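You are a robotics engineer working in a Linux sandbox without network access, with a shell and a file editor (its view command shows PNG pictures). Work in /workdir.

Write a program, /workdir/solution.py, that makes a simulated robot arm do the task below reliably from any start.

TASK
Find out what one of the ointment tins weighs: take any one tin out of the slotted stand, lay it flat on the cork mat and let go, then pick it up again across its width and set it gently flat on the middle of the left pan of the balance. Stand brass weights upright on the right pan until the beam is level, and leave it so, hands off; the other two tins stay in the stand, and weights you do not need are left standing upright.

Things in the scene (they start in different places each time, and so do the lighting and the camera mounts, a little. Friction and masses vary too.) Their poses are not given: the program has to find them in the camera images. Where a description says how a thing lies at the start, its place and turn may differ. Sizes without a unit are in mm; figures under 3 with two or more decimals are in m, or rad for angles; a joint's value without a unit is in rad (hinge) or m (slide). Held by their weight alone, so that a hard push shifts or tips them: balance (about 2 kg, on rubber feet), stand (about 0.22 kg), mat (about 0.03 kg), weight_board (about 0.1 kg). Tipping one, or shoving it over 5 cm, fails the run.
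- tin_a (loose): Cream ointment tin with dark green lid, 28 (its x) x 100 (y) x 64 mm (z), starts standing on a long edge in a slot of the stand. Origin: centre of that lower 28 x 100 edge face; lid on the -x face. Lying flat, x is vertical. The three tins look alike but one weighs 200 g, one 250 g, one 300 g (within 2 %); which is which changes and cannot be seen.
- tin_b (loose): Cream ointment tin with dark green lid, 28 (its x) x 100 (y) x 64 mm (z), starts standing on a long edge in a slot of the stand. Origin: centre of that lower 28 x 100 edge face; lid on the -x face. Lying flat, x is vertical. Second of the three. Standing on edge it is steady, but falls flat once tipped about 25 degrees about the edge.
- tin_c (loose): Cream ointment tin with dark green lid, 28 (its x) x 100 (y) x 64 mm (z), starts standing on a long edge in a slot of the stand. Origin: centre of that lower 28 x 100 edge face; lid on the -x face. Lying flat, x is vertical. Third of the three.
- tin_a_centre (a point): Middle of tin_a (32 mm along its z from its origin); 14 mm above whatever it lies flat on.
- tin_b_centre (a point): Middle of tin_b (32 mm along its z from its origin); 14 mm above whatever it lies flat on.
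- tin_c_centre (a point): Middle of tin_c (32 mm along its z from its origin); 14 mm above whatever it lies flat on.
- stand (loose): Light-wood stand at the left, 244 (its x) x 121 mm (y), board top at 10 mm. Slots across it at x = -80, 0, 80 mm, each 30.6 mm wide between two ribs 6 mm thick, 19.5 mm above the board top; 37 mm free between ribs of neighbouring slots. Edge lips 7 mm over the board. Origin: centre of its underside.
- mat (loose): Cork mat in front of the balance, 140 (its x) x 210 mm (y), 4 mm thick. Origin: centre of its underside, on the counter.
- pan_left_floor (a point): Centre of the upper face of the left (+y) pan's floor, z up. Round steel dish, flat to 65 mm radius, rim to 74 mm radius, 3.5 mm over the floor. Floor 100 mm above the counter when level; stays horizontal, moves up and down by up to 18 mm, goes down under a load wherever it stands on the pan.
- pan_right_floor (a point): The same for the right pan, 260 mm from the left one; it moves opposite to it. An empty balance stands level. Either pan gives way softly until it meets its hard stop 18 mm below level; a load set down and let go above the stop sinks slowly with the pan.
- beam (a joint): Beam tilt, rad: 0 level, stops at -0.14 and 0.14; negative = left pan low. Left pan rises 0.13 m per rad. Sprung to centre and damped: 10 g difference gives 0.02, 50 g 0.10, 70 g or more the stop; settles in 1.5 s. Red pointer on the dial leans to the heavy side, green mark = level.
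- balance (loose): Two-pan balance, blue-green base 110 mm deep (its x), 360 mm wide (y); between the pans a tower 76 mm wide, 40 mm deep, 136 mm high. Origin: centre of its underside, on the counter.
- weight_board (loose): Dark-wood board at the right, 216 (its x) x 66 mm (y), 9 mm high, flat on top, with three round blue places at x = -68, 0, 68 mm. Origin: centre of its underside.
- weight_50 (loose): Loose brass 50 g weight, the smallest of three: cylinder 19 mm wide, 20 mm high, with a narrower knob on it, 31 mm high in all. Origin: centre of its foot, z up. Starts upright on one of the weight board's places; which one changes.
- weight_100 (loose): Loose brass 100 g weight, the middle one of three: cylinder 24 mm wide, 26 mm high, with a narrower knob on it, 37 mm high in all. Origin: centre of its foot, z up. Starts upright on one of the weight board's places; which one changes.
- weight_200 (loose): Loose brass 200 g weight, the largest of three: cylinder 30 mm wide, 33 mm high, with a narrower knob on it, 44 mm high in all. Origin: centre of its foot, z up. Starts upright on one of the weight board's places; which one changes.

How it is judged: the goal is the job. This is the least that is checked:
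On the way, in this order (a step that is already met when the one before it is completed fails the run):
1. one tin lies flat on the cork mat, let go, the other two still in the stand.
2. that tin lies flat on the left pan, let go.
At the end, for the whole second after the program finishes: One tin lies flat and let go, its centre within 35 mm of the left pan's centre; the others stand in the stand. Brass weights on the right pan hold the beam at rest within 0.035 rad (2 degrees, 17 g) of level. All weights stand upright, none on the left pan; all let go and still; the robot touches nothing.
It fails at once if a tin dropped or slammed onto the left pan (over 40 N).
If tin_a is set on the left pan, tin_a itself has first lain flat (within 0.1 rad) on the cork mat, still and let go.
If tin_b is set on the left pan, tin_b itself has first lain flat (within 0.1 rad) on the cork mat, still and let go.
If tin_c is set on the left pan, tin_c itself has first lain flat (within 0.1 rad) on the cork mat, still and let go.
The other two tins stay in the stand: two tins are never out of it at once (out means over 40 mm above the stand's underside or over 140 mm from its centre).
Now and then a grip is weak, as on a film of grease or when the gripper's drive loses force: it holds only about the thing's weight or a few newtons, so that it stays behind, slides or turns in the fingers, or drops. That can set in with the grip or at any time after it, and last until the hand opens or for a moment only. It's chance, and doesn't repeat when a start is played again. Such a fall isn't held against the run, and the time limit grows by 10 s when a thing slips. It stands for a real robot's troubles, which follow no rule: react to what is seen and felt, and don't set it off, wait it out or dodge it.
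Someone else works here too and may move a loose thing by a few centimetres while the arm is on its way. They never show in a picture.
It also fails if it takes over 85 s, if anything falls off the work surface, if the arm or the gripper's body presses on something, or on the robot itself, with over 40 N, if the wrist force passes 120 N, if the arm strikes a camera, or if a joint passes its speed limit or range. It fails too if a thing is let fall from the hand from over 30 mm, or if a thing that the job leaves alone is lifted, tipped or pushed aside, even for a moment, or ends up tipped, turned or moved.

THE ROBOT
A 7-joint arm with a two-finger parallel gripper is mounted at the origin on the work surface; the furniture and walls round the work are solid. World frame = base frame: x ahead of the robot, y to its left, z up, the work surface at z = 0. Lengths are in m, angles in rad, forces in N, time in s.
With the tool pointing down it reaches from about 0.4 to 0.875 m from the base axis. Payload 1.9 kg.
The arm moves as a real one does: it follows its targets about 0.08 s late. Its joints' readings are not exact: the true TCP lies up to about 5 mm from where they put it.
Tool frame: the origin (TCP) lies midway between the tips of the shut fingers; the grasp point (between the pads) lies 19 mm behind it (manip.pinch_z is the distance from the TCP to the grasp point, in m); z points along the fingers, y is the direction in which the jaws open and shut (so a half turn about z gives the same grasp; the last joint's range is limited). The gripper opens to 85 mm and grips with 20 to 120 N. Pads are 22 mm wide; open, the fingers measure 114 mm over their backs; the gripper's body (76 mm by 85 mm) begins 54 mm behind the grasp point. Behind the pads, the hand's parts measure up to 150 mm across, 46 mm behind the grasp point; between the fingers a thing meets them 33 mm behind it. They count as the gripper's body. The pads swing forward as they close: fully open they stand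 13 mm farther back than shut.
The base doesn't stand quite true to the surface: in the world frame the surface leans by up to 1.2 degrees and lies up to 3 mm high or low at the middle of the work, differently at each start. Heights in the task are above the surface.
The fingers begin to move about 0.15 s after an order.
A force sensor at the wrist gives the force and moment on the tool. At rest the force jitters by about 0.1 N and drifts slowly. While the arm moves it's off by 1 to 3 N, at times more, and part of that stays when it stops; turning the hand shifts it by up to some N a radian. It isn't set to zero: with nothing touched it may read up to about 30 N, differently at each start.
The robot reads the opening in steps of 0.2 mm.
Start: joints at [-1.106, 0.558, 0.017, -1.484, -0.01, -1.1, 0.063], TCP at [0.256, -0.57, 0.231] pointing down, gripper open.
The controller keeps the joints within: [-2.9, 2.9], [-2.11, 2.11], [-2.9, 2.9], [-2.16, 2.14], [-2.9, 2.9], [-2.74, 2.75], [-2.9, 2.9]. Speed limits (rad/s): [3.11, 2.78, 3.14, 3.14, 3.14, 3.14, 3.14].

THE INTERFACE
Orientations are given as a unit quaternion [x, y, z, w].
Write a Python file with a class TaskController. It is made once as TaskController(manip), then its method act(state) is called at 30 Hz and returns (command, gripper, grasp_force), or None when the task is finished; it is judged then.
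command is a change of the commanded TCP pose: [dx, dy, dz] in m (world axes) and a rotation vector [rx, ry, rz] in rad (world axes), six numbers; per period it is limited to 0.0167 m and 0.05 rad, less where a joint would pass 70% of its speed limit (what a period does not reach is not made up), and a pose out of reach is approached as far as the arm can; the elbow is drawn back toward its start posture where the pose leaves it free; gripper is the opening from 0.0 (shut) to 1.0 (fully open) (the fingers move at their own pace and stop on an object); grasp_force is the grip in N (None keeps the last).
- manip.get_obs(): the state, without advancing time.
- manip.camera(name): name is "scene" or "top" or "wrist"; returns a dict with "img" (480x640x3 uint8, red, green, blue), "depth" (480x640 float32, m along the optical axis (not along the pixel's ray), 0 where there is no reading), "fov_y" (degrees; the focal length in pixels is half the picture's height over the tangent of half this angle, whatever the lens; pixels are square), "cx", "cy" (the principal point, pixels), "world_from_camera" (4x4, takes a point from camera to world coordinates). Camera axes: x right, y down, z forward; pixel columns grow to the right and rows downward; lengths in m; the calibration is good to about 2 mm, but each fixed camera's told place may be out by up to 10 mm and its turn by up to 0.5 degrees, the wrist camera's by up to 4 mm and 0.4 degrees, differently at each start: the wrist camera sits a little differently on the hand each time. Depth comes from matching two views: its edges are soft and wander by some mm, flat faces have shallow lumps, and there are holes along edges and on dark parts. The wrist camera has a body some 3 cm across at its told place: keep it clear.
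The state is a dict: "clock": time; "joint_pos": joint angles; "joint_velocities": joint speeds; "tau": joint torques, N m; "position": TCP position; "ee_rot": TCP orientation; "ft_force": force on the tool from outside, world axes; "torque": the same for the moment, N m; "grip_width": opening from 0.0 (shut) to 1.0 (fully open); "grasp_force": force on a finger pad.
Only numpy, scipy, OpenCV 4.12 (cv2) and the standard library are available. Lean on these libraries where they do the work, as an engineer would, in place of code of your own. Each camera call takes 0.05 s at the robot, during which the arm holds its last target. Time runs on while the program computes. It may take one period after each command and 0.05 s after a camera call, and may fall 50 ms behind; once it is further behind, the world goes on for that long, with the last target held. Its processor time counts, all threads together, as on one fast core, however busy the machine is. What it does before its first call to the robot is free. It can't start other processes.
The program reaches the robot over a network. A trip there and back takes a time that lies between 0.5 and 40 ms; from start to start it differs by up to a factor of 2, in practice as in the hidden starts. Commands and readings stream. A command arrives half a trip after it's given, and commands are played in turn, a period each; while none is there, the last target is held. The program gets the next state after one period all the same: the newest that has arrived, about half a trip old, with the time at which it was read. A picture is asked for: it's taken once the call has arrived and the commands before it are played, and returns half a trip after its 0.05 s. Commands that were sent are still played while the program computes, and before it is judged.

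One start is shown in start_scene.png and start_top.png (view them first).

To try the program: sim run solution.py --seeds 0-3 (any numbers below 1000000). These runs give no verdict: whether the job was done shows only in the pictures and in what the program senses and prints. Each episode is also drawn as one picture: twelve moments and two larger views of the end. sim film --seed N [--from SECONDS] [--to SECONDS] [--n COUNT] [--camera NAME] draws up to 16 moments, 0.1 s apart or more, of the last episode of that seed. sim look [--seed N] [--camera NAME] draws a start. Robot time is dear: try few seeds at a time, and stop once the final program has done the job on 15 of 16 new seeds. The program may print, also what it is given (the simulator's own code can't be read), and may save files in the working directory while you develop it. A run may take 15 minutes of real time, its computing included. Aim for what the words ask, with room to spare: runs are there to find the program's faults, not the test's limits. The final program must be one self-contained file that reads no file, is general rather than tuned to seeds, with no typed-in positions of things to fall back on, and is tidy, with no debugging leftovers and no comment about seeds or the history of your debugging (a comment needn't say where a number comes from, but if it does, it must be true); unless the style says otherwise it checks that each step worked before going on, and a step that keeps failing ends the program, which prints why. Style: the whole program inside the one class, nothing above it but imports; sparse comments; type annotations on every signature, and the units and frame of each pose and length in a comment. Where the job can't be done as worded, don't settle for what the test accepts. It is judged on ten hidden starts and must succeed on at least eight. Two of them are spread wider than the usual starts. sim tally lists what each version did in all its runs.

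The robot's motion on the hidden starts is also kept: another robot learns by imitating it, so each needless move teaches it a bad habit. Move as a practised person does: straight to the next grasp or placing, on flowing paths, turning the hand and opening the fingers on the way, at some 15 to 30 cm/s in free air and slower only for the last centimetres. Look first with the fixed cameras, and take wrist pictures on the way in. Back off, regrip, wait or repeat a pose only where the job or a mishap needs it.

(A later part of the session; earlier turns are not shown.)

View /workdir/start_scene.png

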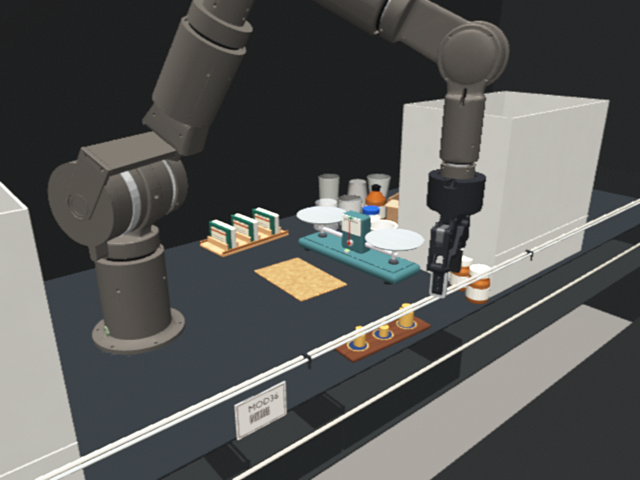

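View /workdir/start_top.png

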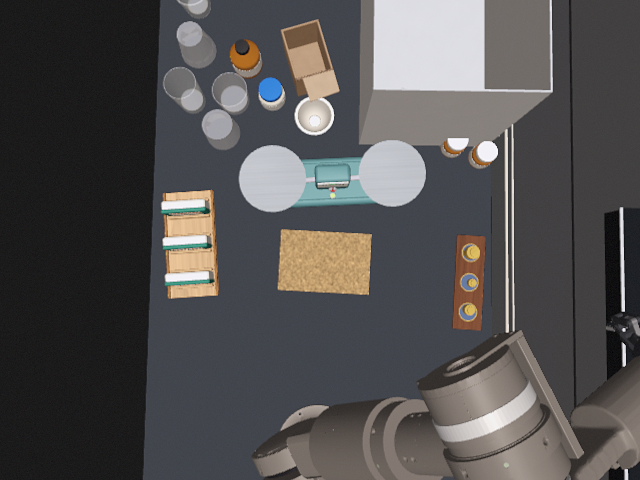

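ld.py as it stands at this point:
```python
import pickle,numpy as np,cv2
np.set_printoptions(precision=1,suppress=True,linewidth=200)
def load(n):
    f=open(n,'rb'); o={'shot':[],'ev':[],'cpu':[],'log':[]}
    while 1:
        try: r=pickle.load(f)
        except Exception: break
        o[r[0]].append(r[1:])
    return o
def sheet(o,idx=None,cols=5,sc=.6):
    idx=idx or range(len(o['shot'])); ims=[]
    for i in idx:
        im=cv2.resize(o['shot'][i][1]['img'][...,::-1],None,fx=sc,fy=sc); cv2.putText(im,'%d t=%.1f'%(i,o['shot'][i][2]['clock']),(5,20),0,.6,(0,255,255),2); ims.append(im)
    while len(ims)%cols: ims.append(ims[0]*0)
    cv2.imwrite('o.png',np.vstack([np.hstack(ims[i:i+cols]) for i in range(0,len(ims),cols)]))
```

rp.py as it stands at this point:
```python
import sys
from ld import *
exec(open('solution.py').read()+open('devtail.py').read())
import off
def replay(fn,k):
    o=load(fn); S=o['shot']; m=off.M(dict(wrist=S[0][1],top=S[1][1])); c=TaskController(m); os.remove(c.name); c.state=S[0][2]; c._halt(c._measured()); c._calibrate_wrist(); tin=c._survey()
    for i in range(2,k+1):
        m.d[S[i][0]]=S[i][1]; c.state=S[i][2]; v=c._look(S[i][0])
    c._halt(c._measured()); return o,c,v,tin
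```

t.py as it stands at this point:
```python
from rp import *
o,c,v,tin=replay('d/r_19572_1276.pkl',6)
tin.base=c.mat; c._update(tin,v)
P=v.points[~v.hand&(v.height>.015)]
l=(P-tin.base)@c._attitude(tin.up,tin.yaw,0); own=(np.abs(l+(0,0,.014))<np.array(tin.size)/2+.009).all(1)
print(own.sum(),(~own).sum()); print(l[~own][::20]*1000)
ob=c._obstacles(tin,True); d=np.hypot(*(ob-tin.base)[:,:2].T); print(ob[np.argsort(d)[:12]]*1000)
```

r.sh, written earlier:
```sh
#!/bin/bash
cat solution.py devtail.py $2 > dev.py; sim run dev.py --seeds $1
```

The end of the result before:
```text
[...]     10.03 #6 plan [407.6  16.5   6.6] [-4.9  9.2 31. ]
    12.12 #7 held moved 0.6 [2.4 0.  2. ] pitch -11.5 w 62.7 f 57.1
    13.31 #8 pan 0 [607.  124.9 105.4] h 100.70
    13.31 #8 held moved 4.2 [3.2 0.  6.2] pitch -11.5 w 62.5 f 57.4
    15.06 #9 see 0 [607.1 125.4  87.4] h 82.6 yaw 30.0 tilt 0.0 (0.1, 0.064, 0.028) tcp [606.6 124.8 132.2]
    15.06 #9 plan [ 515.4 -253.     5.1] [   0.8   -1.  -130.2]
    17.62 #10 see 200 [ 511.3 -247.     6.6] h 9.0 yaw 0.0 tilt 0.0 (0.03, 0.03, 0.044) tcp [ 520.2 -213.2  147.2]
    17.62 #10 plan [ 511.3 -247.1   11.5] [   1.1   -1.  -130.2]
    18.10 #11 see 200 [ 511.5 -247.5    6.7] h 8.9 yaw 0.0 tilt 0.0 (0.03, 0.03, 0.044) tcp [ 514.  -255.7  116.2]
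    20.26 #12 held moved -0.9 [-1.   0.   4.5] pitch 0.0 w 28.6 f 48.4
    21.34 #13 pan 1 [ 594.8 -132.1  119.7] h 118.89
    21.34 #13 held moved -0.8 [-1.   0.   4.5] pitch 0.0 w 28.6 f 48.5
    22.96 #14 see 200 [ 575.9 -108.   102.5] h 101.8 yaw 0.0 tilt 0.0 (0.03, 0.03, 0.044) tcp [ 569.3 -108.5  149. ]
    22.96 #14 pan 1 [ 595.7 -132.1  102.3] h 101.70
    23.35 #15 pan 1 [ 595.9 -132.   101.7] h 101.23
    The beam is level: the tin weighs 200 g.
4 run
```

```bash
cd /workdir; cat > inj.py <<'E'

_Dev = TaskController
class TaskController(_Dev):
    def _survey(s):
        t=super()._survey(); s.done=set(); s.mode=MODES[int(abs(s.mat[1])*1e4)%1] if len(MODES)==1 else MODES[int(np.argmin([abs(s.mat[1]*1000-y) for y in KEYS]))]; s.say('MODE',s.mode); s.fake=False; return t
    def act(s,st):
        if getattr(s,'fake',False):
            if s.held: st=dict(st,grasp_force=3.0)
            else: s.fake=False
        m=getattr(s,'mode',{})
        if s.held and 'weak' in m and st['position'][2]>s.held.thing.grasp[2]+m['weak']:
            k=('weak',s.held.thing.size)
            if k not in s.done: s.done.add(k); s.fake=True
        return super().act(st)
    def dump(s,thing,xy,h,lean,yaw):
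        yaw=np.radians(yaw); lean=np.radians(lean); tool=s._attitude(s._up(),yaw,lean) if thing.mass else s._attitude(np.array([np.sin(lean)*np.sin(yaw),-np.sin(lean)*np.cos(yaw),np.cos(lean)]),yaw,s.held.pitch)
        s.held.back_below=-1
        goal=s._pose(s._at_height(np.array(xy),h)-tool@s.held.base,tool)
        yield from s._travel(goal+(0,0,.04,0,0,0)); yield from s._follow([goal],.1); yield from s._wait(.4)
        yield from s._release(min(.085,thing.size[1]+.03)); yield from s._wait(.1)
        yield from s._follow([s._backed(goal,.06),np.r_[goal[:2],.13,0,0,s.ref[5]]],.2)
        thing.base=s._at_height(s.ref,0); raise s.Mishap('STAGED drop')
    def _place(s,thing,*a):
        k=thing.mass or 'flat'
        if k in s.mode and k not in s.done: s.done.add(k); yield from s.dump(thing,*s.mode[k])
        yield from super()._place(thing,*a)
    def _lay_down(s,thing):
        if 'edge' in s.mode and 'edge' not in s.done: s.done.add('edge'); yield from s.dump(thing,*s.mode['edge'])
        yield from super()._lay_down(thing)
KEYS=[20,71,38,-92]
MODES=[{200:((.47,-.19),.016,-45,-60),'edge':((.43,.16),.012,35,40)},
       {200:((.49,-.16),.016,-45,-10),'weak':.004},
       {100:((.45,-.2),.014,-45,-110),'edge':((.44,-.13),.003,0,-30)},
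       {50:((.50,-.23),.012,-45,-100),'flat':((.46,.1),.015,10,20),'weak':.03}]
E
./r.sh 0,1,2,4 inj.py | grep -v -e ' lowered False' -e 'drawn' -e ' plan ' -e eye | cut -c1-150
```

```text
seed 0: stopped at 35.08 s: the program stopped with an error, or used up its computing time (35.08 s)
  peaks (forces smoothed over 0.04 s; joint_speed as a share of its limit): {'wrist_N': 18.03, 'joint_speed': 0.44}
  printed:
    Traceback (most recent call last):
      File "/workdir/dev.py", line 1024, in act
        return super().act(st)
               ~~~~~~~~~~~^^^^
      File "/workdir/dev.py", line 987, in act
        pickle.dump(('log',st, s.trail[-1].copy(), s.held is not None),s.f); s.f.flush()
                                                                             ~~~~~~~~~^^
    OSError: [Errno 27] File too large
    d/r_20010_1703.pkl
    0.00 #1 mat [413.   20.4  16.3] pans [ 627.3  102.2  113.2  593.6 -157.   110.6] tin [396.7 273.8  24.8] {50: array([ 556., -332.,   18.]), 100: a
    0.00 #1 MODE {200: ((0.47, -0.19), 0.016, -45, -60), 'edge': ((0.43, 0.16), 0.012, 35, 40)}
    3.30 #2 see 0 [385.9 275.1  16.2] h 9.1 yaw 92.5 tilt 0.0 (0.1, 0.028, 0.064) tcp [382.6 198.3 192.6]
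    3.92 #3 see 0 [385.5 278.1  15.9] h 9.1 yaw 93.2 tilt 0.0 (0.1, 0.028, 0.064) tcp [389.1 280.8 145.1]
    5.98 #4 held moved 0.9 [ 0.9  0.  34.2] pitch 0.1 w 27.3 f 51.3
    Tin: STAGED drop.
    9.38 #5 see 0 [460.5 131.2   8.6] h 3.6 yaw 43.5 tilt 0.0 (0.1, 0.064, 0.028) tcp [457.5 130.4 116.1]
    9.61 #6 see 0 [459.9 131.9   8.7] h 3.6 yaw 44.4 tilt 0.0 (0.1, 0.064, 0.028) tcp [450.5 141.7 127.5]
    9.61 #7 see 0 [460.2 131.6   8.5] h 3.5 yaw 43.0 tilt 0.0 (0.1, 0.064, 0.028) tcp [450.5 141.7 127.5]
    10.19 #8 see 0 [459.8 131.6   8.6] h 3.6 yaw 45.2 tilt 0.0 (0.1, 0.064, 0.028) tcp [459.  129.1  99.9]
    12.22 #9 held moved 1.3 [0.  0.  2.2] pitch 0.1 w 62.9 f 55.2
    12.97 #10 mat [413.4  21.4   7.5]
    12.97 #10 held moved 0.2 [-0.5  0.   2.2] pitch 0.1 w 62.9 f 55.3
    14.51 #11 see 0 [413.7  21.3   7.6] h 4.1 yaw 43.9 tilt 0.0 (0.1, 0.064, 0.028) tcp [406.3  19.   38.9]
    14.81 #12 see 0 [413.7  21.5   7.7] h 4.2 yaw 43.9 tilt 0.0 (0.1, 0.064, 0.028) tcp [410.5  20.4  69.3]
    16.80 #13 held moved 1.3 [2.2 0.  3.4] pitch -11.5 w 62.7 f 55.2
    17.96 #14 pan 0 [619.4 103.6 105.4] h 100.24
    17.96 #14 held moved 0.1 [2.2 0.  3.5] pitch -11.5 w 62.7 f 49.2
    19.88 #15 see 0 [619.6 105.3  87.2] h 82.2 yaw 44.2 tilt 0.0 (0.1, 0.064, 0.028) tcp [619.5 105.  128.1]
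    22.15 #16 see 200 [ 494.9 -332.6    9.4] h 9.1 yaw 0.0 tilt 0.0 (0.03, 0.03, 0.044) tcp [ 503.3 -276.2  158.7]
    22.72 #17 see 200 [ 493.6 -333.9    9.3] h 8.8 yaw 0.0 tilt 0.0 (0.03, 0.03, 0.044) tcp [ 497.2 -338.1  122. ]
    24.88 #18 held moved -0.2 [0.2 0.  4.3] pitch -0.2 w 28.6 f 48.3
    200 g weight: STAGED drop.
    28.90 #19 see 200 [ 498.7 -237.8   16.3] h 15.3 yaw 121.3 tilt 90.4 (0.03, 0.03, 0.044) tcp [ 484.7 -209.2  108.1]
    29.12 #20 see 200 [ 476.4 -200.6   16.4] h 14.9 yaw -58.4 tilt 89.6 (0.03, 0.03, 0.044) tcp [ 481.3 -199.5  124.7]
    29.36 #21 see 200 [ 498.8 -237.9   16.3] h 15.2 yaw 120.7 tilt 90.4 (0.03, 0.03, 0.044) tcp [ 476.5 -200.9  117.5]
    29.59 #22 see 200 [ 476.8 -200.4   16.4] h 14.9 yaw -59.4 tilt 89.6 (0.03, 0.03, 0.044) tcp [ 475.2 -201.   117.1]
    30.58 #23 see 200 [ 478.7 -200.9   16.9] h 14.9 yaw -59.7 tilt 89.6 (0.03, 0.03, 0.044) tcp [ 440.9 -183.2  204.1]
    30.58 #24 see 200 [ 479.  -200.5   16.9] h 14.9 yaw -59.1 tilt 89.6 (0.03, 0.03, 0.044) tcp [ 440.9 -183.2  204.1]
    200 g weight: it is not where it was expected.
    33.56 #27 see 200 [ 478.  -200.6   16.9] h 14.9 yaw -59.2 tilt 89.6 (0.03, 0.03, 0.044) tcp [ 447.9 -184.4  208.1]
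    33.56 #28 see 200 [ 478.3 -200.3   16.8] h 14.8 yaw -58.9 tilt 89.6 (0.03, 0.03, 0.044) tcp [ 447.9 -184.4  208.1]
    200 g weight: it is not where it was expected.
    Traceback (most recent call last):
      File "/workdir/dev.py", line 130, in _move_weight
        yield from self._reach(weight)
      File "/workdir/dev.py", line 173, in _reach
        self._update(thing, view)
        ~~~~~~~~~~~~^^^^^^^^^^^^^
      File "/workdir/dev.py", line 995, in _update
        super()._update(t,*a,**k); s.say('see',t.mass,t.base*1000,'h %.1f'%(s._height(t.base)*1000),'yaw %.1f'%np.degrees(t.yaw),'tilt %.1f'%np.degree
        ~~~~~~~~~~~~~~~^^^^^^^^^^
      File "/workdir/dev.py", line 807, in _update
        raise self.Mishap("it is not where it was expected")
    program.TaskController.Mishap: it is not where it was expected
    
    During handling of the above exception, another exception occurred:
    
    Traceback (most recent call last):
      File "/workdir/dev.py", line 984, in act
        try: r = super().act(st)
                 ~~~~~~~~~~~^^^^
      File "/workdir/dev.py", line 65, in act
        return next(self.script, None)
      File "/workdir/dev.py", line 79, in _job
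        yield from self._counterweigh()
      File "/workdir/dev.py", line 113, in _counterweigh
        yield from self._move_weight(weight, weight.mass in loads[guess])
      File "/workdir/dev.py", line 149, in _move_weight
        yield from self._recover(weight, lambda _: True)
      File "/workdir/dev.py", line 324, in _recover
        yield from self._search(thing, plausible)
      File "/workdir/dev.py", line 351, in _search
        self._update(thing, self._look(), 0.4, plausible)
                            ~~~~~~~~~~^^
      File "/workdir/dev.py", line 672, in _look
        shot = self.manip.camera(camera)
      File "/workdir/dev.py", line 974, in camera
        d = s.m.camera(n); s.c.shots.append(0); pickle.dump(('shot',n,d,s.c.state),s.c.f); s.c.f.flush(); s.c.t0 = time.process_time(); return d
                                                ~~~~~~~~~~~^^^^^^^^^^^^^^^^^^^^^^^^^^^^^^
    OSError: [Errno 27] File too large
    
    Exception ignored in: <_io.BufferedWriter name='d/r_20010_1703.pkl'>
    OSError: [Errno 27] File too large
seed 1: ran (6.47 s)
  peaks (forces smoothed over 0.04 s; joint_speed as a share of its limit): {'wrist_N': 125.07, 'joint_speed': 0.24}
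  printed:
    d/r_20010_1704.pkl
    0.00 #1 mat [423.   71.2   2.3] pans [ 594.9  124.2   95.9  623.6 -138.8   94.3] tin [397.3 278.5   9.6] {50: array([ 565., -247.,    5.]), 100: a
    0.00 #1 MODE {200: ((0.49, -0.16), 0.016, -45, -10), 'weak': 0.004}
    3.33 #2 see 0 [400.4 268.7  11.4] h 8.9 yaw 89.2 tilt 0.0 (0.1, 0.028, 0.064) tcp [385.9 204.2 180.2]
    3.89 #3 see 0 [400.9 271.6  11. ] h 9.0 yaw 89.8 tilt 0.0 (0.1, 0.028, 0.064) tcp [404.6 277.5 140. ]
    Tin: the grip has gone weak.
    5.95 #4 held moved 1.0 [ 0.8  0.  34.3] pitch 0.0 w 27.3 f 3.0
    Stopped: the hand ran into something with its load.
seed 2: stopped at 43.84 s: the program stopped with an error, or used up its computing time (43.84 s)
  peaks (forces smoothed over 0.04 s; joint_speed as a share of its limit): {'wrist_N': 29.06, 'joint_speed': 0.46}; upsets: ['balance was moved 19 mm
  printed:
    Traceback (most recent call last):
      File "/workdir/dev.py", line 1024, in act
        return super().act(st)
               ~~~~~~~~~~~^^^^
      File "/workdir/dev.py", line 987, in act
        pickle.dump(('log',st, s.trail[-1].copy(), s.held is not None),s.f); s.f.flush()
                                                                             ~~~~~~~~~^^
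    OSError: [Errno 27] File too large
    d/r_20010_1705.pkl
    0.00 #1 mat [427.7  38.5   7.9] pans [ 620.    81.5  106.3  593.9 -176.3  102.1] tin [424.9 317.5  18. ] {50: array([ 567., -310.,    8.]), 100: a
    0.00 #1 MODE {100: ((0.45, -0.2), 0.014, -45, -110), 'edge': ((0.44, -0.13), 0.003, 0, -30)}
    3.42 #2 see 0 [414.4 316.5  13.9] h 9.2 yaw 84.9 tilt 0.0 (0.1, 0.028, 0.064) tcp [409.2 245.3 187.3]
    3.99 #3 see 0 [414.1 319.8  13.7] h 9.3 yaw 85.4 tilt 0.0 (0.1, 0.028, 0.064) tcp [415.7 322.2 140.8]
    6.04 #4 held moved 0.4 [ 1.7  0.  33.8] pitch -0.0 w 27.3 f 51.4
    Tin: STAGED drop.
    9.65 #5 see 0 [ 441.8 -130.4   -2.6] h -0.8 yaw 150.1 tilt 0.0 (0.1, 0.028, 0.064) tcp [ 432.7 -128.5   82.9]
    9.65 #6 see 0 [ 441.9 -130.3   -2.6] h -0.8 yaw 150.2 tilt 0.0 (0.1, 0.028, 0.064) tcp [ 432.7 -128.5   82.9]
    9.97 #7 see 0 [ 442.3 -130.4   -2.5] h -0.8 yaw 151.0 tilt 0.0 (0.1, 0.028, 0.064) tcp [ 436.6 -129.3  105.5]
    12.03 #8 held moved 1.1 [-1.8  0.  33.7] pitch -0.0 w 27.3 f 51.5
    13.01 #9 mat [425.3  36.    3.9]
    13.01 #9 held moved 0.0 [-1.8  0.  33.7] pitch -0.0 w 27.3 f 51.7
    16.09 #10 see 0 [426.5  39.6   4.4] h 4.2 yaw 14.6 tilt 0.0 (0.1, 0.064, 0.028) tcp [434.7  36.4  60.7]
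    18.18 #11 held moved 0.8 [0.4 0.  1.8] pitch -5.7 w 62.7 f 58.1
    19.23 #12 pan 0 [625.6  73.6 102.6] h 100.37
    19.23 #12 held moved 0.0 [0.4 0.  1.8] pitch -5.7 w 62.7 f 58.2
    21.11 #13 see 0 [625.8  74.   84.4] h 82.3 yaw 14.7 tilt 0.0 (0.1, 0.064, 0.028) tcp [624.   72.7 126.1]
    22.89 #14 see 200 [ 501.8 -302.8    5.5] h 8.9 yaw 0.0 tilt 0.0 (0.03, 0.03, 0.044) tcp [ 511.2 -245.9  150.4]
    23.41 #15 see 200 [ 501.1 -303.5    5.4] h 9.0 yaw 0.0 tilt 0.0 (0.03, 0.03, 0.044) tcp [ 503.7 -309.6  115.2]
    25.55 #16 held moved -0.4 [-0.   0.   4.1] pitch -0.0 w 28.6 f 48.4
    26.63 #17 pan 1 [ 602.7 -183.4  117.2] h 118.43
    26.63 #17 held moved -0.4 [-0.   0.   4.1] pitch -0.0 w 28.6 f 48.5
    28.21 #18 see 200 [ 584.5 -158.8  117.4] h 118.5 yaw 0.0 tilt 0.0 (0.03, 0.03, 0.044) tcp [ 579.8 -157.6  147.4]
    28.21 #18 pan 1 [ 602.7 -184.4  117.1] h 118.46
    28.59 #19 pan 1 [ 603.  -184.1  117.2] h 118.46
    29.47 #20 see 100 [ 423.5 -299.9    5. ] h 9.0 yaw 0.0 tilt 0.0 (0.024, 0.024, 0.037) tcp [ 474.3 -261.   159.8]
    30.02 #21 see 100 [ 423.5 -300.5    5.1] h 9.1 yaw 0.0 tilt 0.0 (0.024, 0.024, 0.037) tcp [ 423.5 -306.5  107.4]
    32.06 #22 held moved 0.8 [-0.2 -0.   5.6] pitch -0.1 w 22.2 f 47.4
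    100 g weight: STAGED drop.
    35.04 #23 see 100 [ 434.2 -242.4    9.2] h 12.4 yaw 69.0 tilt 90.8 (0.024, 0.024, 0.037) tcp [ 449.1 -223.3  110. ]
    35.26 #24 see 100 [ 446.8 -208.3    9.2] h 11.8 yaw -109.5 tilt 89.2 (0.024, 0.024, 0.037) tcp [ 453.  -212.   122.4]
    35.48 #25 see 100 [ 446.9 -207.8    9.1] h 11.8 yaw -109.9 tilt 89.2 (0.024, 0.024, 0.037) tcp [ 448.  -211.7  118.3]
    35.48 #26 see 100 [ 447.4 -208.1    9.1] h 11.8 yaw -110.8 tilt 89.2 (0.024, 0.024, 0.037) tcp [ 448.  -211.7  118.3]
    36.27 #27 see 100 [ 435.5 -237.8    8.8] h 12.3 yaw 69.2 tilt 90.7 (0.024, 0.024, 0.037) tcp [ 427.6 -235.2   59.8]
    37.09 #28 see 100 [ 434.6 -240.7    8.9] h 12.3 yaw 69.2 tilt 90.7 (0.024, 0.024, 0.037) tcp [ 441.2 -234.7   38.8]
    38.98 #29 held moved 5.5 [17.2 -0.  -4.9] pitch -90.7 w 21.8 f 47.5
    Traceback (most recent call last):
      File "/workdir/dev.py", line 984, in act
        try: r = super().act(st)
                 ~~~~~~~~~~~^^^^
      File "/workdir/dev.py", line 65, in act
        return next(self.script, None)
      File "/workdir/dev.py", line 79, in _job
        yield from self._counterweigh()
      File "/workdir/dev.py", line 113, in _counterweigh
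        yield from self._move_weight(weight, weight.mass in loads[guess])
      File "/workdir/dev.py", line 130, in _move_weight
        yield from self._reach(weight)
      File "/workdir/dev.py", line 172, in _reach
        before, view = thing.base, self._look()
                                   ~~~~~~~~~~^^
      File "/workdir/dev.py", line 672, in _look
        shot = self.manip.camera(camera)
      File "/workdir/dev.py", line 974, in camera
        d = s.m.camera(n); s.c.shots.append(0); pickle.dump(('shot',n,d,s.c.state),s.c.f); s.c.f.flush(); s.c.t0 = time.process_time(); return d
                                                ~~~~~~~~~~~^^^^^^^^^^^^^^^^^^^^^^^^^^^^^^
    OSError: [Errno 27] File too large
    
    Exception ignored in: <_io.BufferedWriter name='d/r_20010_1705.pkl'>
    OSError: [Errno 27] File too large
seed 4: stopped at 40.09 s: the program stopped with an error, or used up its computing time (40.09 s)
  peaks (forces smoothed over 0.04 s; joint_speed as a share of its limit): {'wrist_N': 14.21, 'joint_speed': 0.44}
  printed:
    Traceback (most recent call last):
      File "/workdir/dev.py", line 1024, in act
        return super().act(st)
               ~~~~~~~~~~~^^^^
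      File "/workdir/dev.py", line 987, in act
        pickle.dump(('log',st, s.trail[-1].copy(), s.held is not None),s.f); s.f.flush()
                                                                             ~~~~~~~~~^^
    OSError: [Errno 27] File too large
    d/r_20010_1708.pkl
    0.00 #1 mat [404.7 -92.1  -2.3] pans [ 614.3   89.6   90.4  584.  -169.2   91.9] tin [435.2 301.5   1.6] {50: array([ 536., -319.,    3.]), 100: a
    0.00 #1 MODE {50: ((0.5, -0.23), 0.012, -45, -100), 'flat': ((0.46, 0.1), 0.015, 10, 20), 'weak': 0.03}
    3.38 #2 see 0 [436.1 296.2  12.4] h 9.2 yaw 87.2 tilt 0.0 (0.1, 0.028, 0.064) tcp [421.2 230.8 172.4]
    3.86 #3 see 0 [436.3 300.2  12.2] h 9.2 yaw 87.3 tilt 0.0 (0.1, 0.028, 0.064) tcp [437.8 303.1 139.8]
    5.91 #4 held moved 0.7 [ 1.   0.  33.6] pitch 0.1 w 27.3 f 51.0
    7.62 #5 mat [ 416.3 -100.7    8.2]
    7.62 #5 held moved 0.1 [ 0.8  0.  33.6] pitch 0.1 w 27.3 f 3.0
    10.64 #6 see 0 [420.6 -99.    8.5] h 4.1 yaw 166.3 tilt 0.0 (0.1, 0.064, 0.028) tcp [421.6 -98.9  61.5]
    12.72 #7 held moved 0.8 [-0.2  0.   0.8] pitch -5.7 w 62.7 f 57.7
    Tin: STAGED drop.
    15.54 #8 see 0 [460.7 100.    3.4] h 0.2 yaw 24.2 tilt 0.0 (0.1, 0.064, 0.028) tcp [466.6  93.2  81.6]
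    15.54 #9 see 0 [460.5 100.2   3.5] h 0.2 yaw 22.2 tilt 0.0 (0.1, 0.064, 0.028) tcp [466.6  93.2  81.6]
    16.03 #10 see 0 [460.  100.1   3.5] h 0.2 yaw 22.0 tilt 0.0 (0.1, 0.064, 0.028) tcp [463.3  95.2  89.4]
    18.02 #11 held moved 0.9 [-2.4  0.   1.7] pitch 5.8 w 62.7 f 57.6
    19.10 #12 pan 0 [619.   85.4 102.5] h 100.34
    19.10 #12 held moved 0.1 [-2.4  0.   1.7] pitch 5.8 w 62.7 f 57.7
    20.82 #13 see 0 [620.4  86.2  84.4] h 82.3 yaw 22.4 tilt 0.0 (0.1, 0.064, 0.028) tcp [612.8  83.9 123.8]
    22.73 #14 see 200 [ 416.4 -307.    14.4] h 8.9 yaw 0.0 tilt 0.0 (0.03, 0.03, 0.044) tcp [ 433.4 -249.9  146.9]
    23.18 #15 see 200 [ 415.6 -307.7   14.5] h 8.9 yaw 0.0 tilt 0.0 (0.03, 0.03, 0.044) tcp [ 408.2 -307.   122.2]
    25.33 #16 held moved -0.2 [-0.   0.   4.5] pitch -0.0 w 28.6 f 48.4
    200 g weight: the grip has gone weak.
    25.62 #17 held moved -0.1 [-0.   0.   4.5] pitch -0.0 w 28.6 f 3.0
    27.27 #18 see 200 [ 415.4 -309.3   14.5] h 9.1 yaw 0.0 tilt 0.0 (0.03, 0.03, 0.044) tcp [ 415.  -307.8   18.9]
    27.27 #19 see 200 [ 415.2 -309.1   14.4] h 9.0 yaw 0.0 tilt 0.0 (0.03, 0.03, 0.044) tcp [ 415.  -307.8   18.9]
    28.83 #20 held moved 0.4 [-0.2 -0.   5.7] pitch 0.0 w 28.4 f 48.5
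    30.02 #21 pan 1 [ 595.9 -171.1  122.1] h 118.47
    30.02 #21 held moved 0.4 [-0.2 -0.   5.7] pitch 0.0 w 28.4 f 48.5
    31.63 #22 see 200 [ 579.7 -145.4  117. ] h 113.6 yaw 0.0 tilt 0.0 (0.03, 0.03, 0.044) tcp [ 573.6 -144.6  152.1]
    31.63 #22 pan 1 [ 596.4 -171.3  116.9] h 113.49
    32.02 #23 pan 1 [ 597.  -171.2  116.8] h 113.47
    32.80 #24 see 50 [ 549.5 -328.8   13.4] h 9.1 yaw 0.0 tilt 0.0 (0.019, 0.019, 0.031) tcp [ 557.  -264.3  169.7]
    33.38 #25 see 50 [ 549.3 -330.2   13.4] h 9.1 yaw 0.0 tilt 0.0 (0.019, 0.019, 0.031) tcp [ 554.6 -332.3  108.4]
    35.36 #26 held moved 0.5 [-0.2 -0.   5.7] pitch -0.1 w 16.7 f 46.1
    50 g weight: STAGED drop.
    39.17 #27 see 50 [ 494.  -260.7   13.9] h 9.5 yaw 81.8 tilt 89.8 (0.019, 0.019, 0.031) tcp [ 502.3 -255.2  112.1]
    39.39 #28 see 50 [ 494.2 -260.8   13.9] h 9.4 yaw 82.1 tilt 89.8 (0.019, 0.019, 0.031) tcp [ 505.2 -242.8  125.3]
    39.39 #29 see 50 [ 494.3 -260.6   13.9] h 9.4 yaw 81.7 tilt 89.8 (0.019, 0.019, 0.031) tcp [ 505.2 -242.8  125.3]
    Traceback (most recent call last):
      File "/workdir/dev.py", line 984, in act
        try: r = super().act(st)
                 ~~~~~~~~~~~^^^^
      File "/workdir/dev.py", line 65, in act
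        return next(self.script, None)
      File "/workdir/dev.py", line 79, in _job
        yield from self._counterweigh()
      File "/workdir/dev.py", line 113, in _counterweigh
        yield from self._move_weight(weight, weight.mass in loads[guess])
      File "/workdir/dev.py", line 130, in _move_weight
        yield from self._reach(weight)
      File "/workdir/dev.py", line 172, in _reach
        before, view = thing.base, self._look()
                                   ~~~~~~~~~~^^
      File "/workdir/dev.py", line 672, in _look
        shot = self.manip.camera(camera)
      File "/workdir/dev.py", line 974, in camera
        d = s.m.camera(n); s.c.shots.append(0); pickle.dump(('shot',n,d,s.c.state),s.c.f); s.c.f.flush(); s.c.t0 = time.process_time(); return d
                                                ~~~~~~~~~~~^^^^^^^^^^^^^^^^^^^^^^^^^^^^^^
    OSError: [Errno 27] File too large
    
    Exception ignored in: <_io.BufferedWriter name='d/r_20010_1708.pkl'>
    OSError: [Errno 27] File too large
4 run
```

```bash
cd /workdir; python3 - <<'E'
from ld import *
o=load('d/r_20010_1704.pkl')
for st,tg,h in o['log']:
    t=st['clock']
    if 5.3<t: print('%.2f'%t,tg[:3]*1000,st['position']*1000,st['ft_force'],'%.1f %.1f'%(st['grip_width']*85,st['grasp_force']))
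S=[]
for f,idx in (('d/r_20010_1703.pkl',(19,20,23,25,26)),('d/r_20010_1705.pkl',(23,24,27,28,29)),('d/r_20010_1708.pkl',(26,27,28,29,18))):
    o=load(f); S+=[o['shot'][i] for i in idx]
sheet({'shot':S},None,5,.6)
E
```

View /workdir/o.png

```text
5.32 [401.4 271.6  44.1] [399.2 269.1  44.7] [-4.3  1.9 16.7] 27.6 24.0
5.35 [401.4 271.6  44.1] [399.2 269.1  44.7] [-4.4  1.4  9.1] 27.6 23.1
5.38 [401.4 271.6  44.3] [399.2 269.1  44.7] [-3.6  1.4  7.1] 27.6 22.8
5.42 [401.4 271.6  44.7] [399.3 269.2  44.7] [-3.8  1.   8.2] 27.6 22.9
5.45 [401.4 271.6  45.3] [399.3 269.2  44.7] [-4.4  0.5  9.6] 27.6 23.1
5.48 [401.5 271.6  46.1] [399.3 269.2  44.7] [-4.7  0.3  9. ] 27.6 23.0
5.52 [401.5 271.6  47. ] [399.3 269.2  44.7] [-3.9  0.3  3.9] 27.6 22.4
5.55 [401.5 271.6  48.2] [399.3 269.3  44.8] [-2.6  1.2 -4.6] 27.6 21.3
5.58 [401.5 271.6  49.6] [399.4 269.5  44.9] [-2.7  1.7 -5.5] 27.6 21.2
5.62 [401.5 271.6  51.1] [399.5 269.7  45.2] [-3.   1.9 -5.6] 27.6 21.2
5.65 [401.6 271.6  53.2] [399.4 269.8  45.5] [-2.7  1.6 -5.7] 27.6 21.2
5.68 [401.6 271.5  55.6] [399.3 269.8  45.9] [-2.5  1.6 -6. ] 27.6 21.1
5.72 [401.6 271.5  58.2] [399.4 269.8  46.5] [-2.8  1.6 -6.6] 27.3 50.9
5.75 [401.7 271.5  61.2] [399.4 269.8  47.5] [-2.3  2.6 -6.5] 27.3 50.9
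5.78 [401.7 271.5  64.6] [399.5 269.8  49.1] [-2.4  1.9 -6.7] 27.3 50.9
5.82 [401.8 271.5  68.2] [399.6 269.8  51.3] [-3.5  1.5 -6.8] 27.3 3.0
5.85 [401.8 271.5  68.2] [399.7 269.9  54.1] [-3.   1.5 -6.3] 27.3 3.0
5.88 [401.8 271.5  68.2] [400.1 270.1  57.4] [-3.1  1.5 -6.4] 27.3 3.0
5.92 [401.8 271.5  68.2] [400.4 270.4  61.1] [-3.9  2.1 -6.6] 27.3 3.0
5.95 [401.8 271.5  67.9] [401.1 270.8  64.9] [-4.1  1.4 -5.3] 27.3 3.0
6.08 [401.8 271.5  67.3] [403.1 272.   70.9] [-2.5  1.3 -4.8] 27.3 3.0
6.11 [401.7 271.5  66.5] [402.9 272.   70.9] [-3.1  1.5 -5.7] 27.3 3.0
6.14 [401.7 271.4  65.4] [402.8 272.   70.9] [-2.8  1.6 -5.5] 27.3 3.0
6.17 [401.7 271.4  64. ] [402.7 272.   70.9] [-3.   1.5 -5.5] 27.3 3.0
6.21 [401.7 271.3  62.4] [402.6 271.9  70.8] [-2.9  1.8 -5. ] 27.3 3.0
6.24 [401.6 271.2  60.4] [402.3 271.7  70.4] [-2.9  2.1 -4.7] 27.3 3.0
6.28 [401.6 271.1  58.2] [401.9 271.3  69.5] [-3.3  1.4 -4.5] 27.3 3.0
6.31 [401.6 271.   55.9] [401.8 271.2  68.3] [-3.1  1.3 -5.3] 27.3 3.0
6.34 [401.5 271.   53.8] [402.2 271.3  66.6] [-3.6  1.5 -5.6] 27.3 3.0
6.38 [401.5 270.9  51.8] [402.6 271.6  64.6] [-3.5  2.  -5.3] 27.3 3.0
6.41 [401.5 270.9  51.8] [402.8 271.5  63.4] [-23.4   2.  112.8] 27.3 3.0
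```

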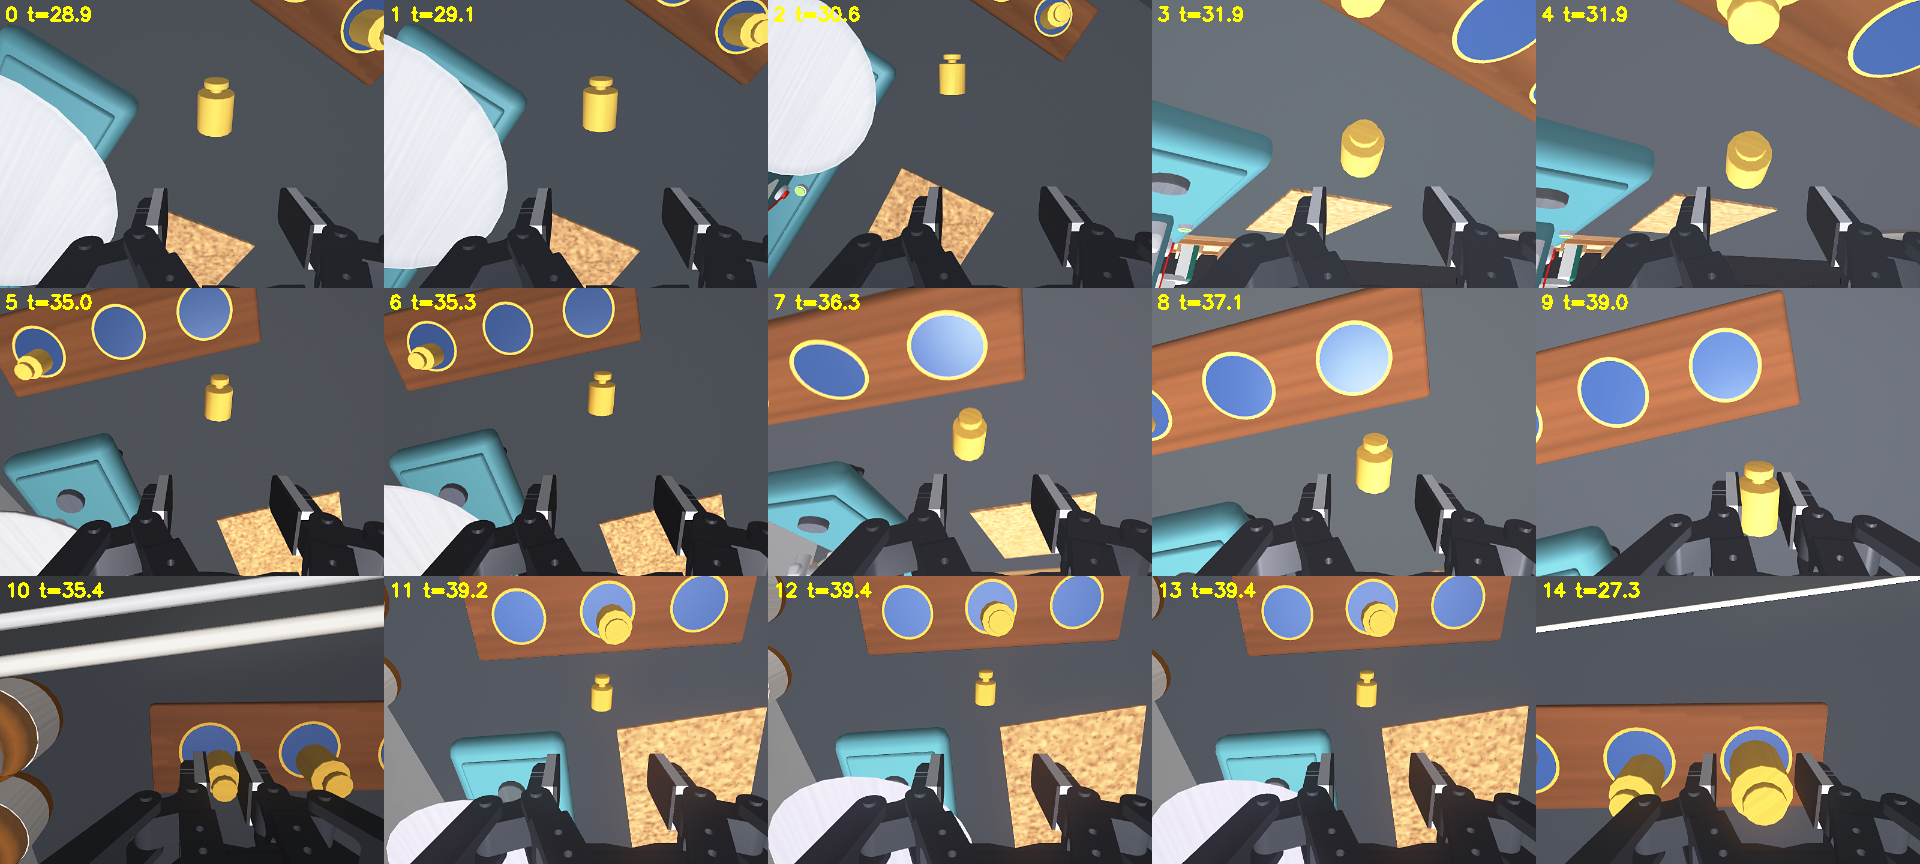

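```bash
cd /workdir; cat > t.py <<'E'
from rp import *
import builtins
for f,idx,D,true in (('d/r_20010_1703.pkl',(19,20,21,22,23,24,25),.03,-60),('d/r_20010_1705.pkl',(23,24,25,26,27,28),.024,-110),('d/r_20010_1708.pkl',(27,28,29),.019,-99)):
  for i in idx:
    pr=builtins.print; builtins.print=lambda *a,**k:0
    o,c,v,tin=replay(f,i); builtins.print=pr
    brass=(v.hue>17)&(v.hue<38)&(v.sat>40); ax=np.array([np.cos(np.radians(true)),np.sin(np.radians(true)),0])
    for b in c._blobs(brass&(v.height>.014)&~v.fingers,40):
        top=np.percentile(v.height[b],97)
        if abs(top-D)>.004 : continue
        cen=v.points[b].mean(0); near=brass&(np.linalg.norm(v.points-cen,axis=2)<.032)
        strip=v.points[b&(v.height>top-.1*D)]@ax; fp=v.points[near&(v.height>.45*D)]@ax
        sil=[s for s in c._blobs(brass,40) if (s&b).any()][0]; out=c._cast(v,sil,c._at_height(cen,D/2),c._up())
        hull=cv2.fillConvexPoly(np.zeros(sil.shape,np.uint8),cv2.convexHull(cv2.findNonZero(sil.astype(np.uint8))),1)>0
        con=c._cast(v,hull&~sil,c._at_height(cen,D/2),c._up())@ax; a=out@ax
        m=lambda x:np.percentile(x,(1,99)).mean()
        ray=cen-v.eye
        print(i,'obl %.0f'%np.degrees(np.arccos(-ray[2]/np.linalg.norm(ray))),'3d %.1f  sil-strip %.1f  concav %.1f n=%d'%((m(fp)-m(strip))*1e3,(m(a)-m(strip))*1e3,(con.mean()-a.mean())*1e3,len(con)),'base',(out.mean(0)-.45*{.03:.044,.024:.037,.019:.031}[D]*ax)*1e3,c._rectangle(v.points[b&(v.height>top/2)]).long*1e3,c._rectangle(v.points[b&(v.height>top/2)]).short*1e3,top*1e3)
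o=load('d/r_20010_1708.pkl')
print([(round(s['clock'],1),round(s['grasp_force'])) for s,_,h in o['log'] if 18.8<s['clock']<20.4][::3])
E
python3 t.py
```

```text
19 obl 24 3d 3.1  sil-strip 0.9  concav 7.5 n=55 base [ 477.8 -202.1   16.2] 50.160445272922516 29.2071420699358 29.747845
20 obl 19 3d 2.9  sil-strip 2.0  concav 12.7 n=45 base [ 478.  -201.9   16.3] 47.525554895401 29.135212302207947 29.557903
21 obl 19 3d 3.3  sil-strip 1.9  concav 10.8 n=67 base [ 477.9 -201.8   16.3] 47.65773564577103 29.31833639740944 29.857702
22 obl 19 3d 4.4  sil-strip 2.2  concav 10.9 n=52 base [ 478.1 -201.8   16.3] 49.01612550020218 29.030567035079002 29.75725
23 obl 4 3d 3.5  sil-strip 3.5  concav 16.6 n=48 base [ 479.1 -201.3   16.9] 43.85862872004509 28.789600357413292 29.604532
24 obl 4 3d 3.8  sil-strip 3.4  concav 14.9 n=55 base [ 479.1 -201.    16.9] 44.60778832435608 27.65066549181938 29.732042
25 obl 63 3d 6.8  sil-strip -3.9  concav 0.0 n=35 base [ 475.6 -200.7   15.9] 69.5125162601471 29.800115153193474 29.941423
23 obl 26 3d 4.1  sil-strip 3.2  concav 2.4 n=52 base [ 446.5 -209.5    9. ] 40.4512882232666 20.97879908978939 23.975773
24 obl 20 3d 4.3  sil-strip 2.8  concav 9.2 n=51 base [ 446.6 -209.3    9.1] 39.95774686336517 21.505188196897507 23.728472
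25 obl 20 3d 3.3  sil-strip 2.6  concav 7.6 n=49 base [ 446.6 -209.2    9.1] 39.89019617438316 21.70814946293831 23.819565
26 obl 21 3d 2.6  sil-strip 2.6  concav 7.8 n=58 base [ 446.7 -209.1    9. ] 39.01856765151024 21.586747840046883 23.673063
27 obl 54 3d 4.3  sil-strip -0.2  concav 1.8 n=32 base [ 446.  -209.8    8.6] 44.067006558179855 21.713586524128914 24.099415
28 obl 40 3d 2.5  sil-strip 1.4  concav 6.5 n=50 base [ 446.4 -209.2    8.8] 42.9815948009491 21.594734862446785 23.916126
27 obl 27 3d 4.0  sil-strip 3.3  concav 7.4 n=32 base [ 498.1 -235.1   13.9] 22.512607276439667 15.19794948399067 18.93193
28 obl 21 3d 3.5  sil-strip 3.6  concav 7.5 n=32 base [ 498.2 -234.8   13.9] 20.578091964125633 13.872288167476654 18.735695
29 obl 22 3d 2.7  sil-strip 2.5  concav 5.8 n=40 base [ 498.4 -234.7   14. ] 21.17542363703251 14.126990921795368 18.667534
[(18.8, 58), (18.9, 58), (19.0, 58), (19.2, 58), (19.3, 58), (19.4, 58), (19.5, 58), (19.6, 58), (19.7, 58), (19.8, 58), (19.9, 58), (20.0, 58), (20.1, 58), (20.2, 58), (20.3, 0)]
```

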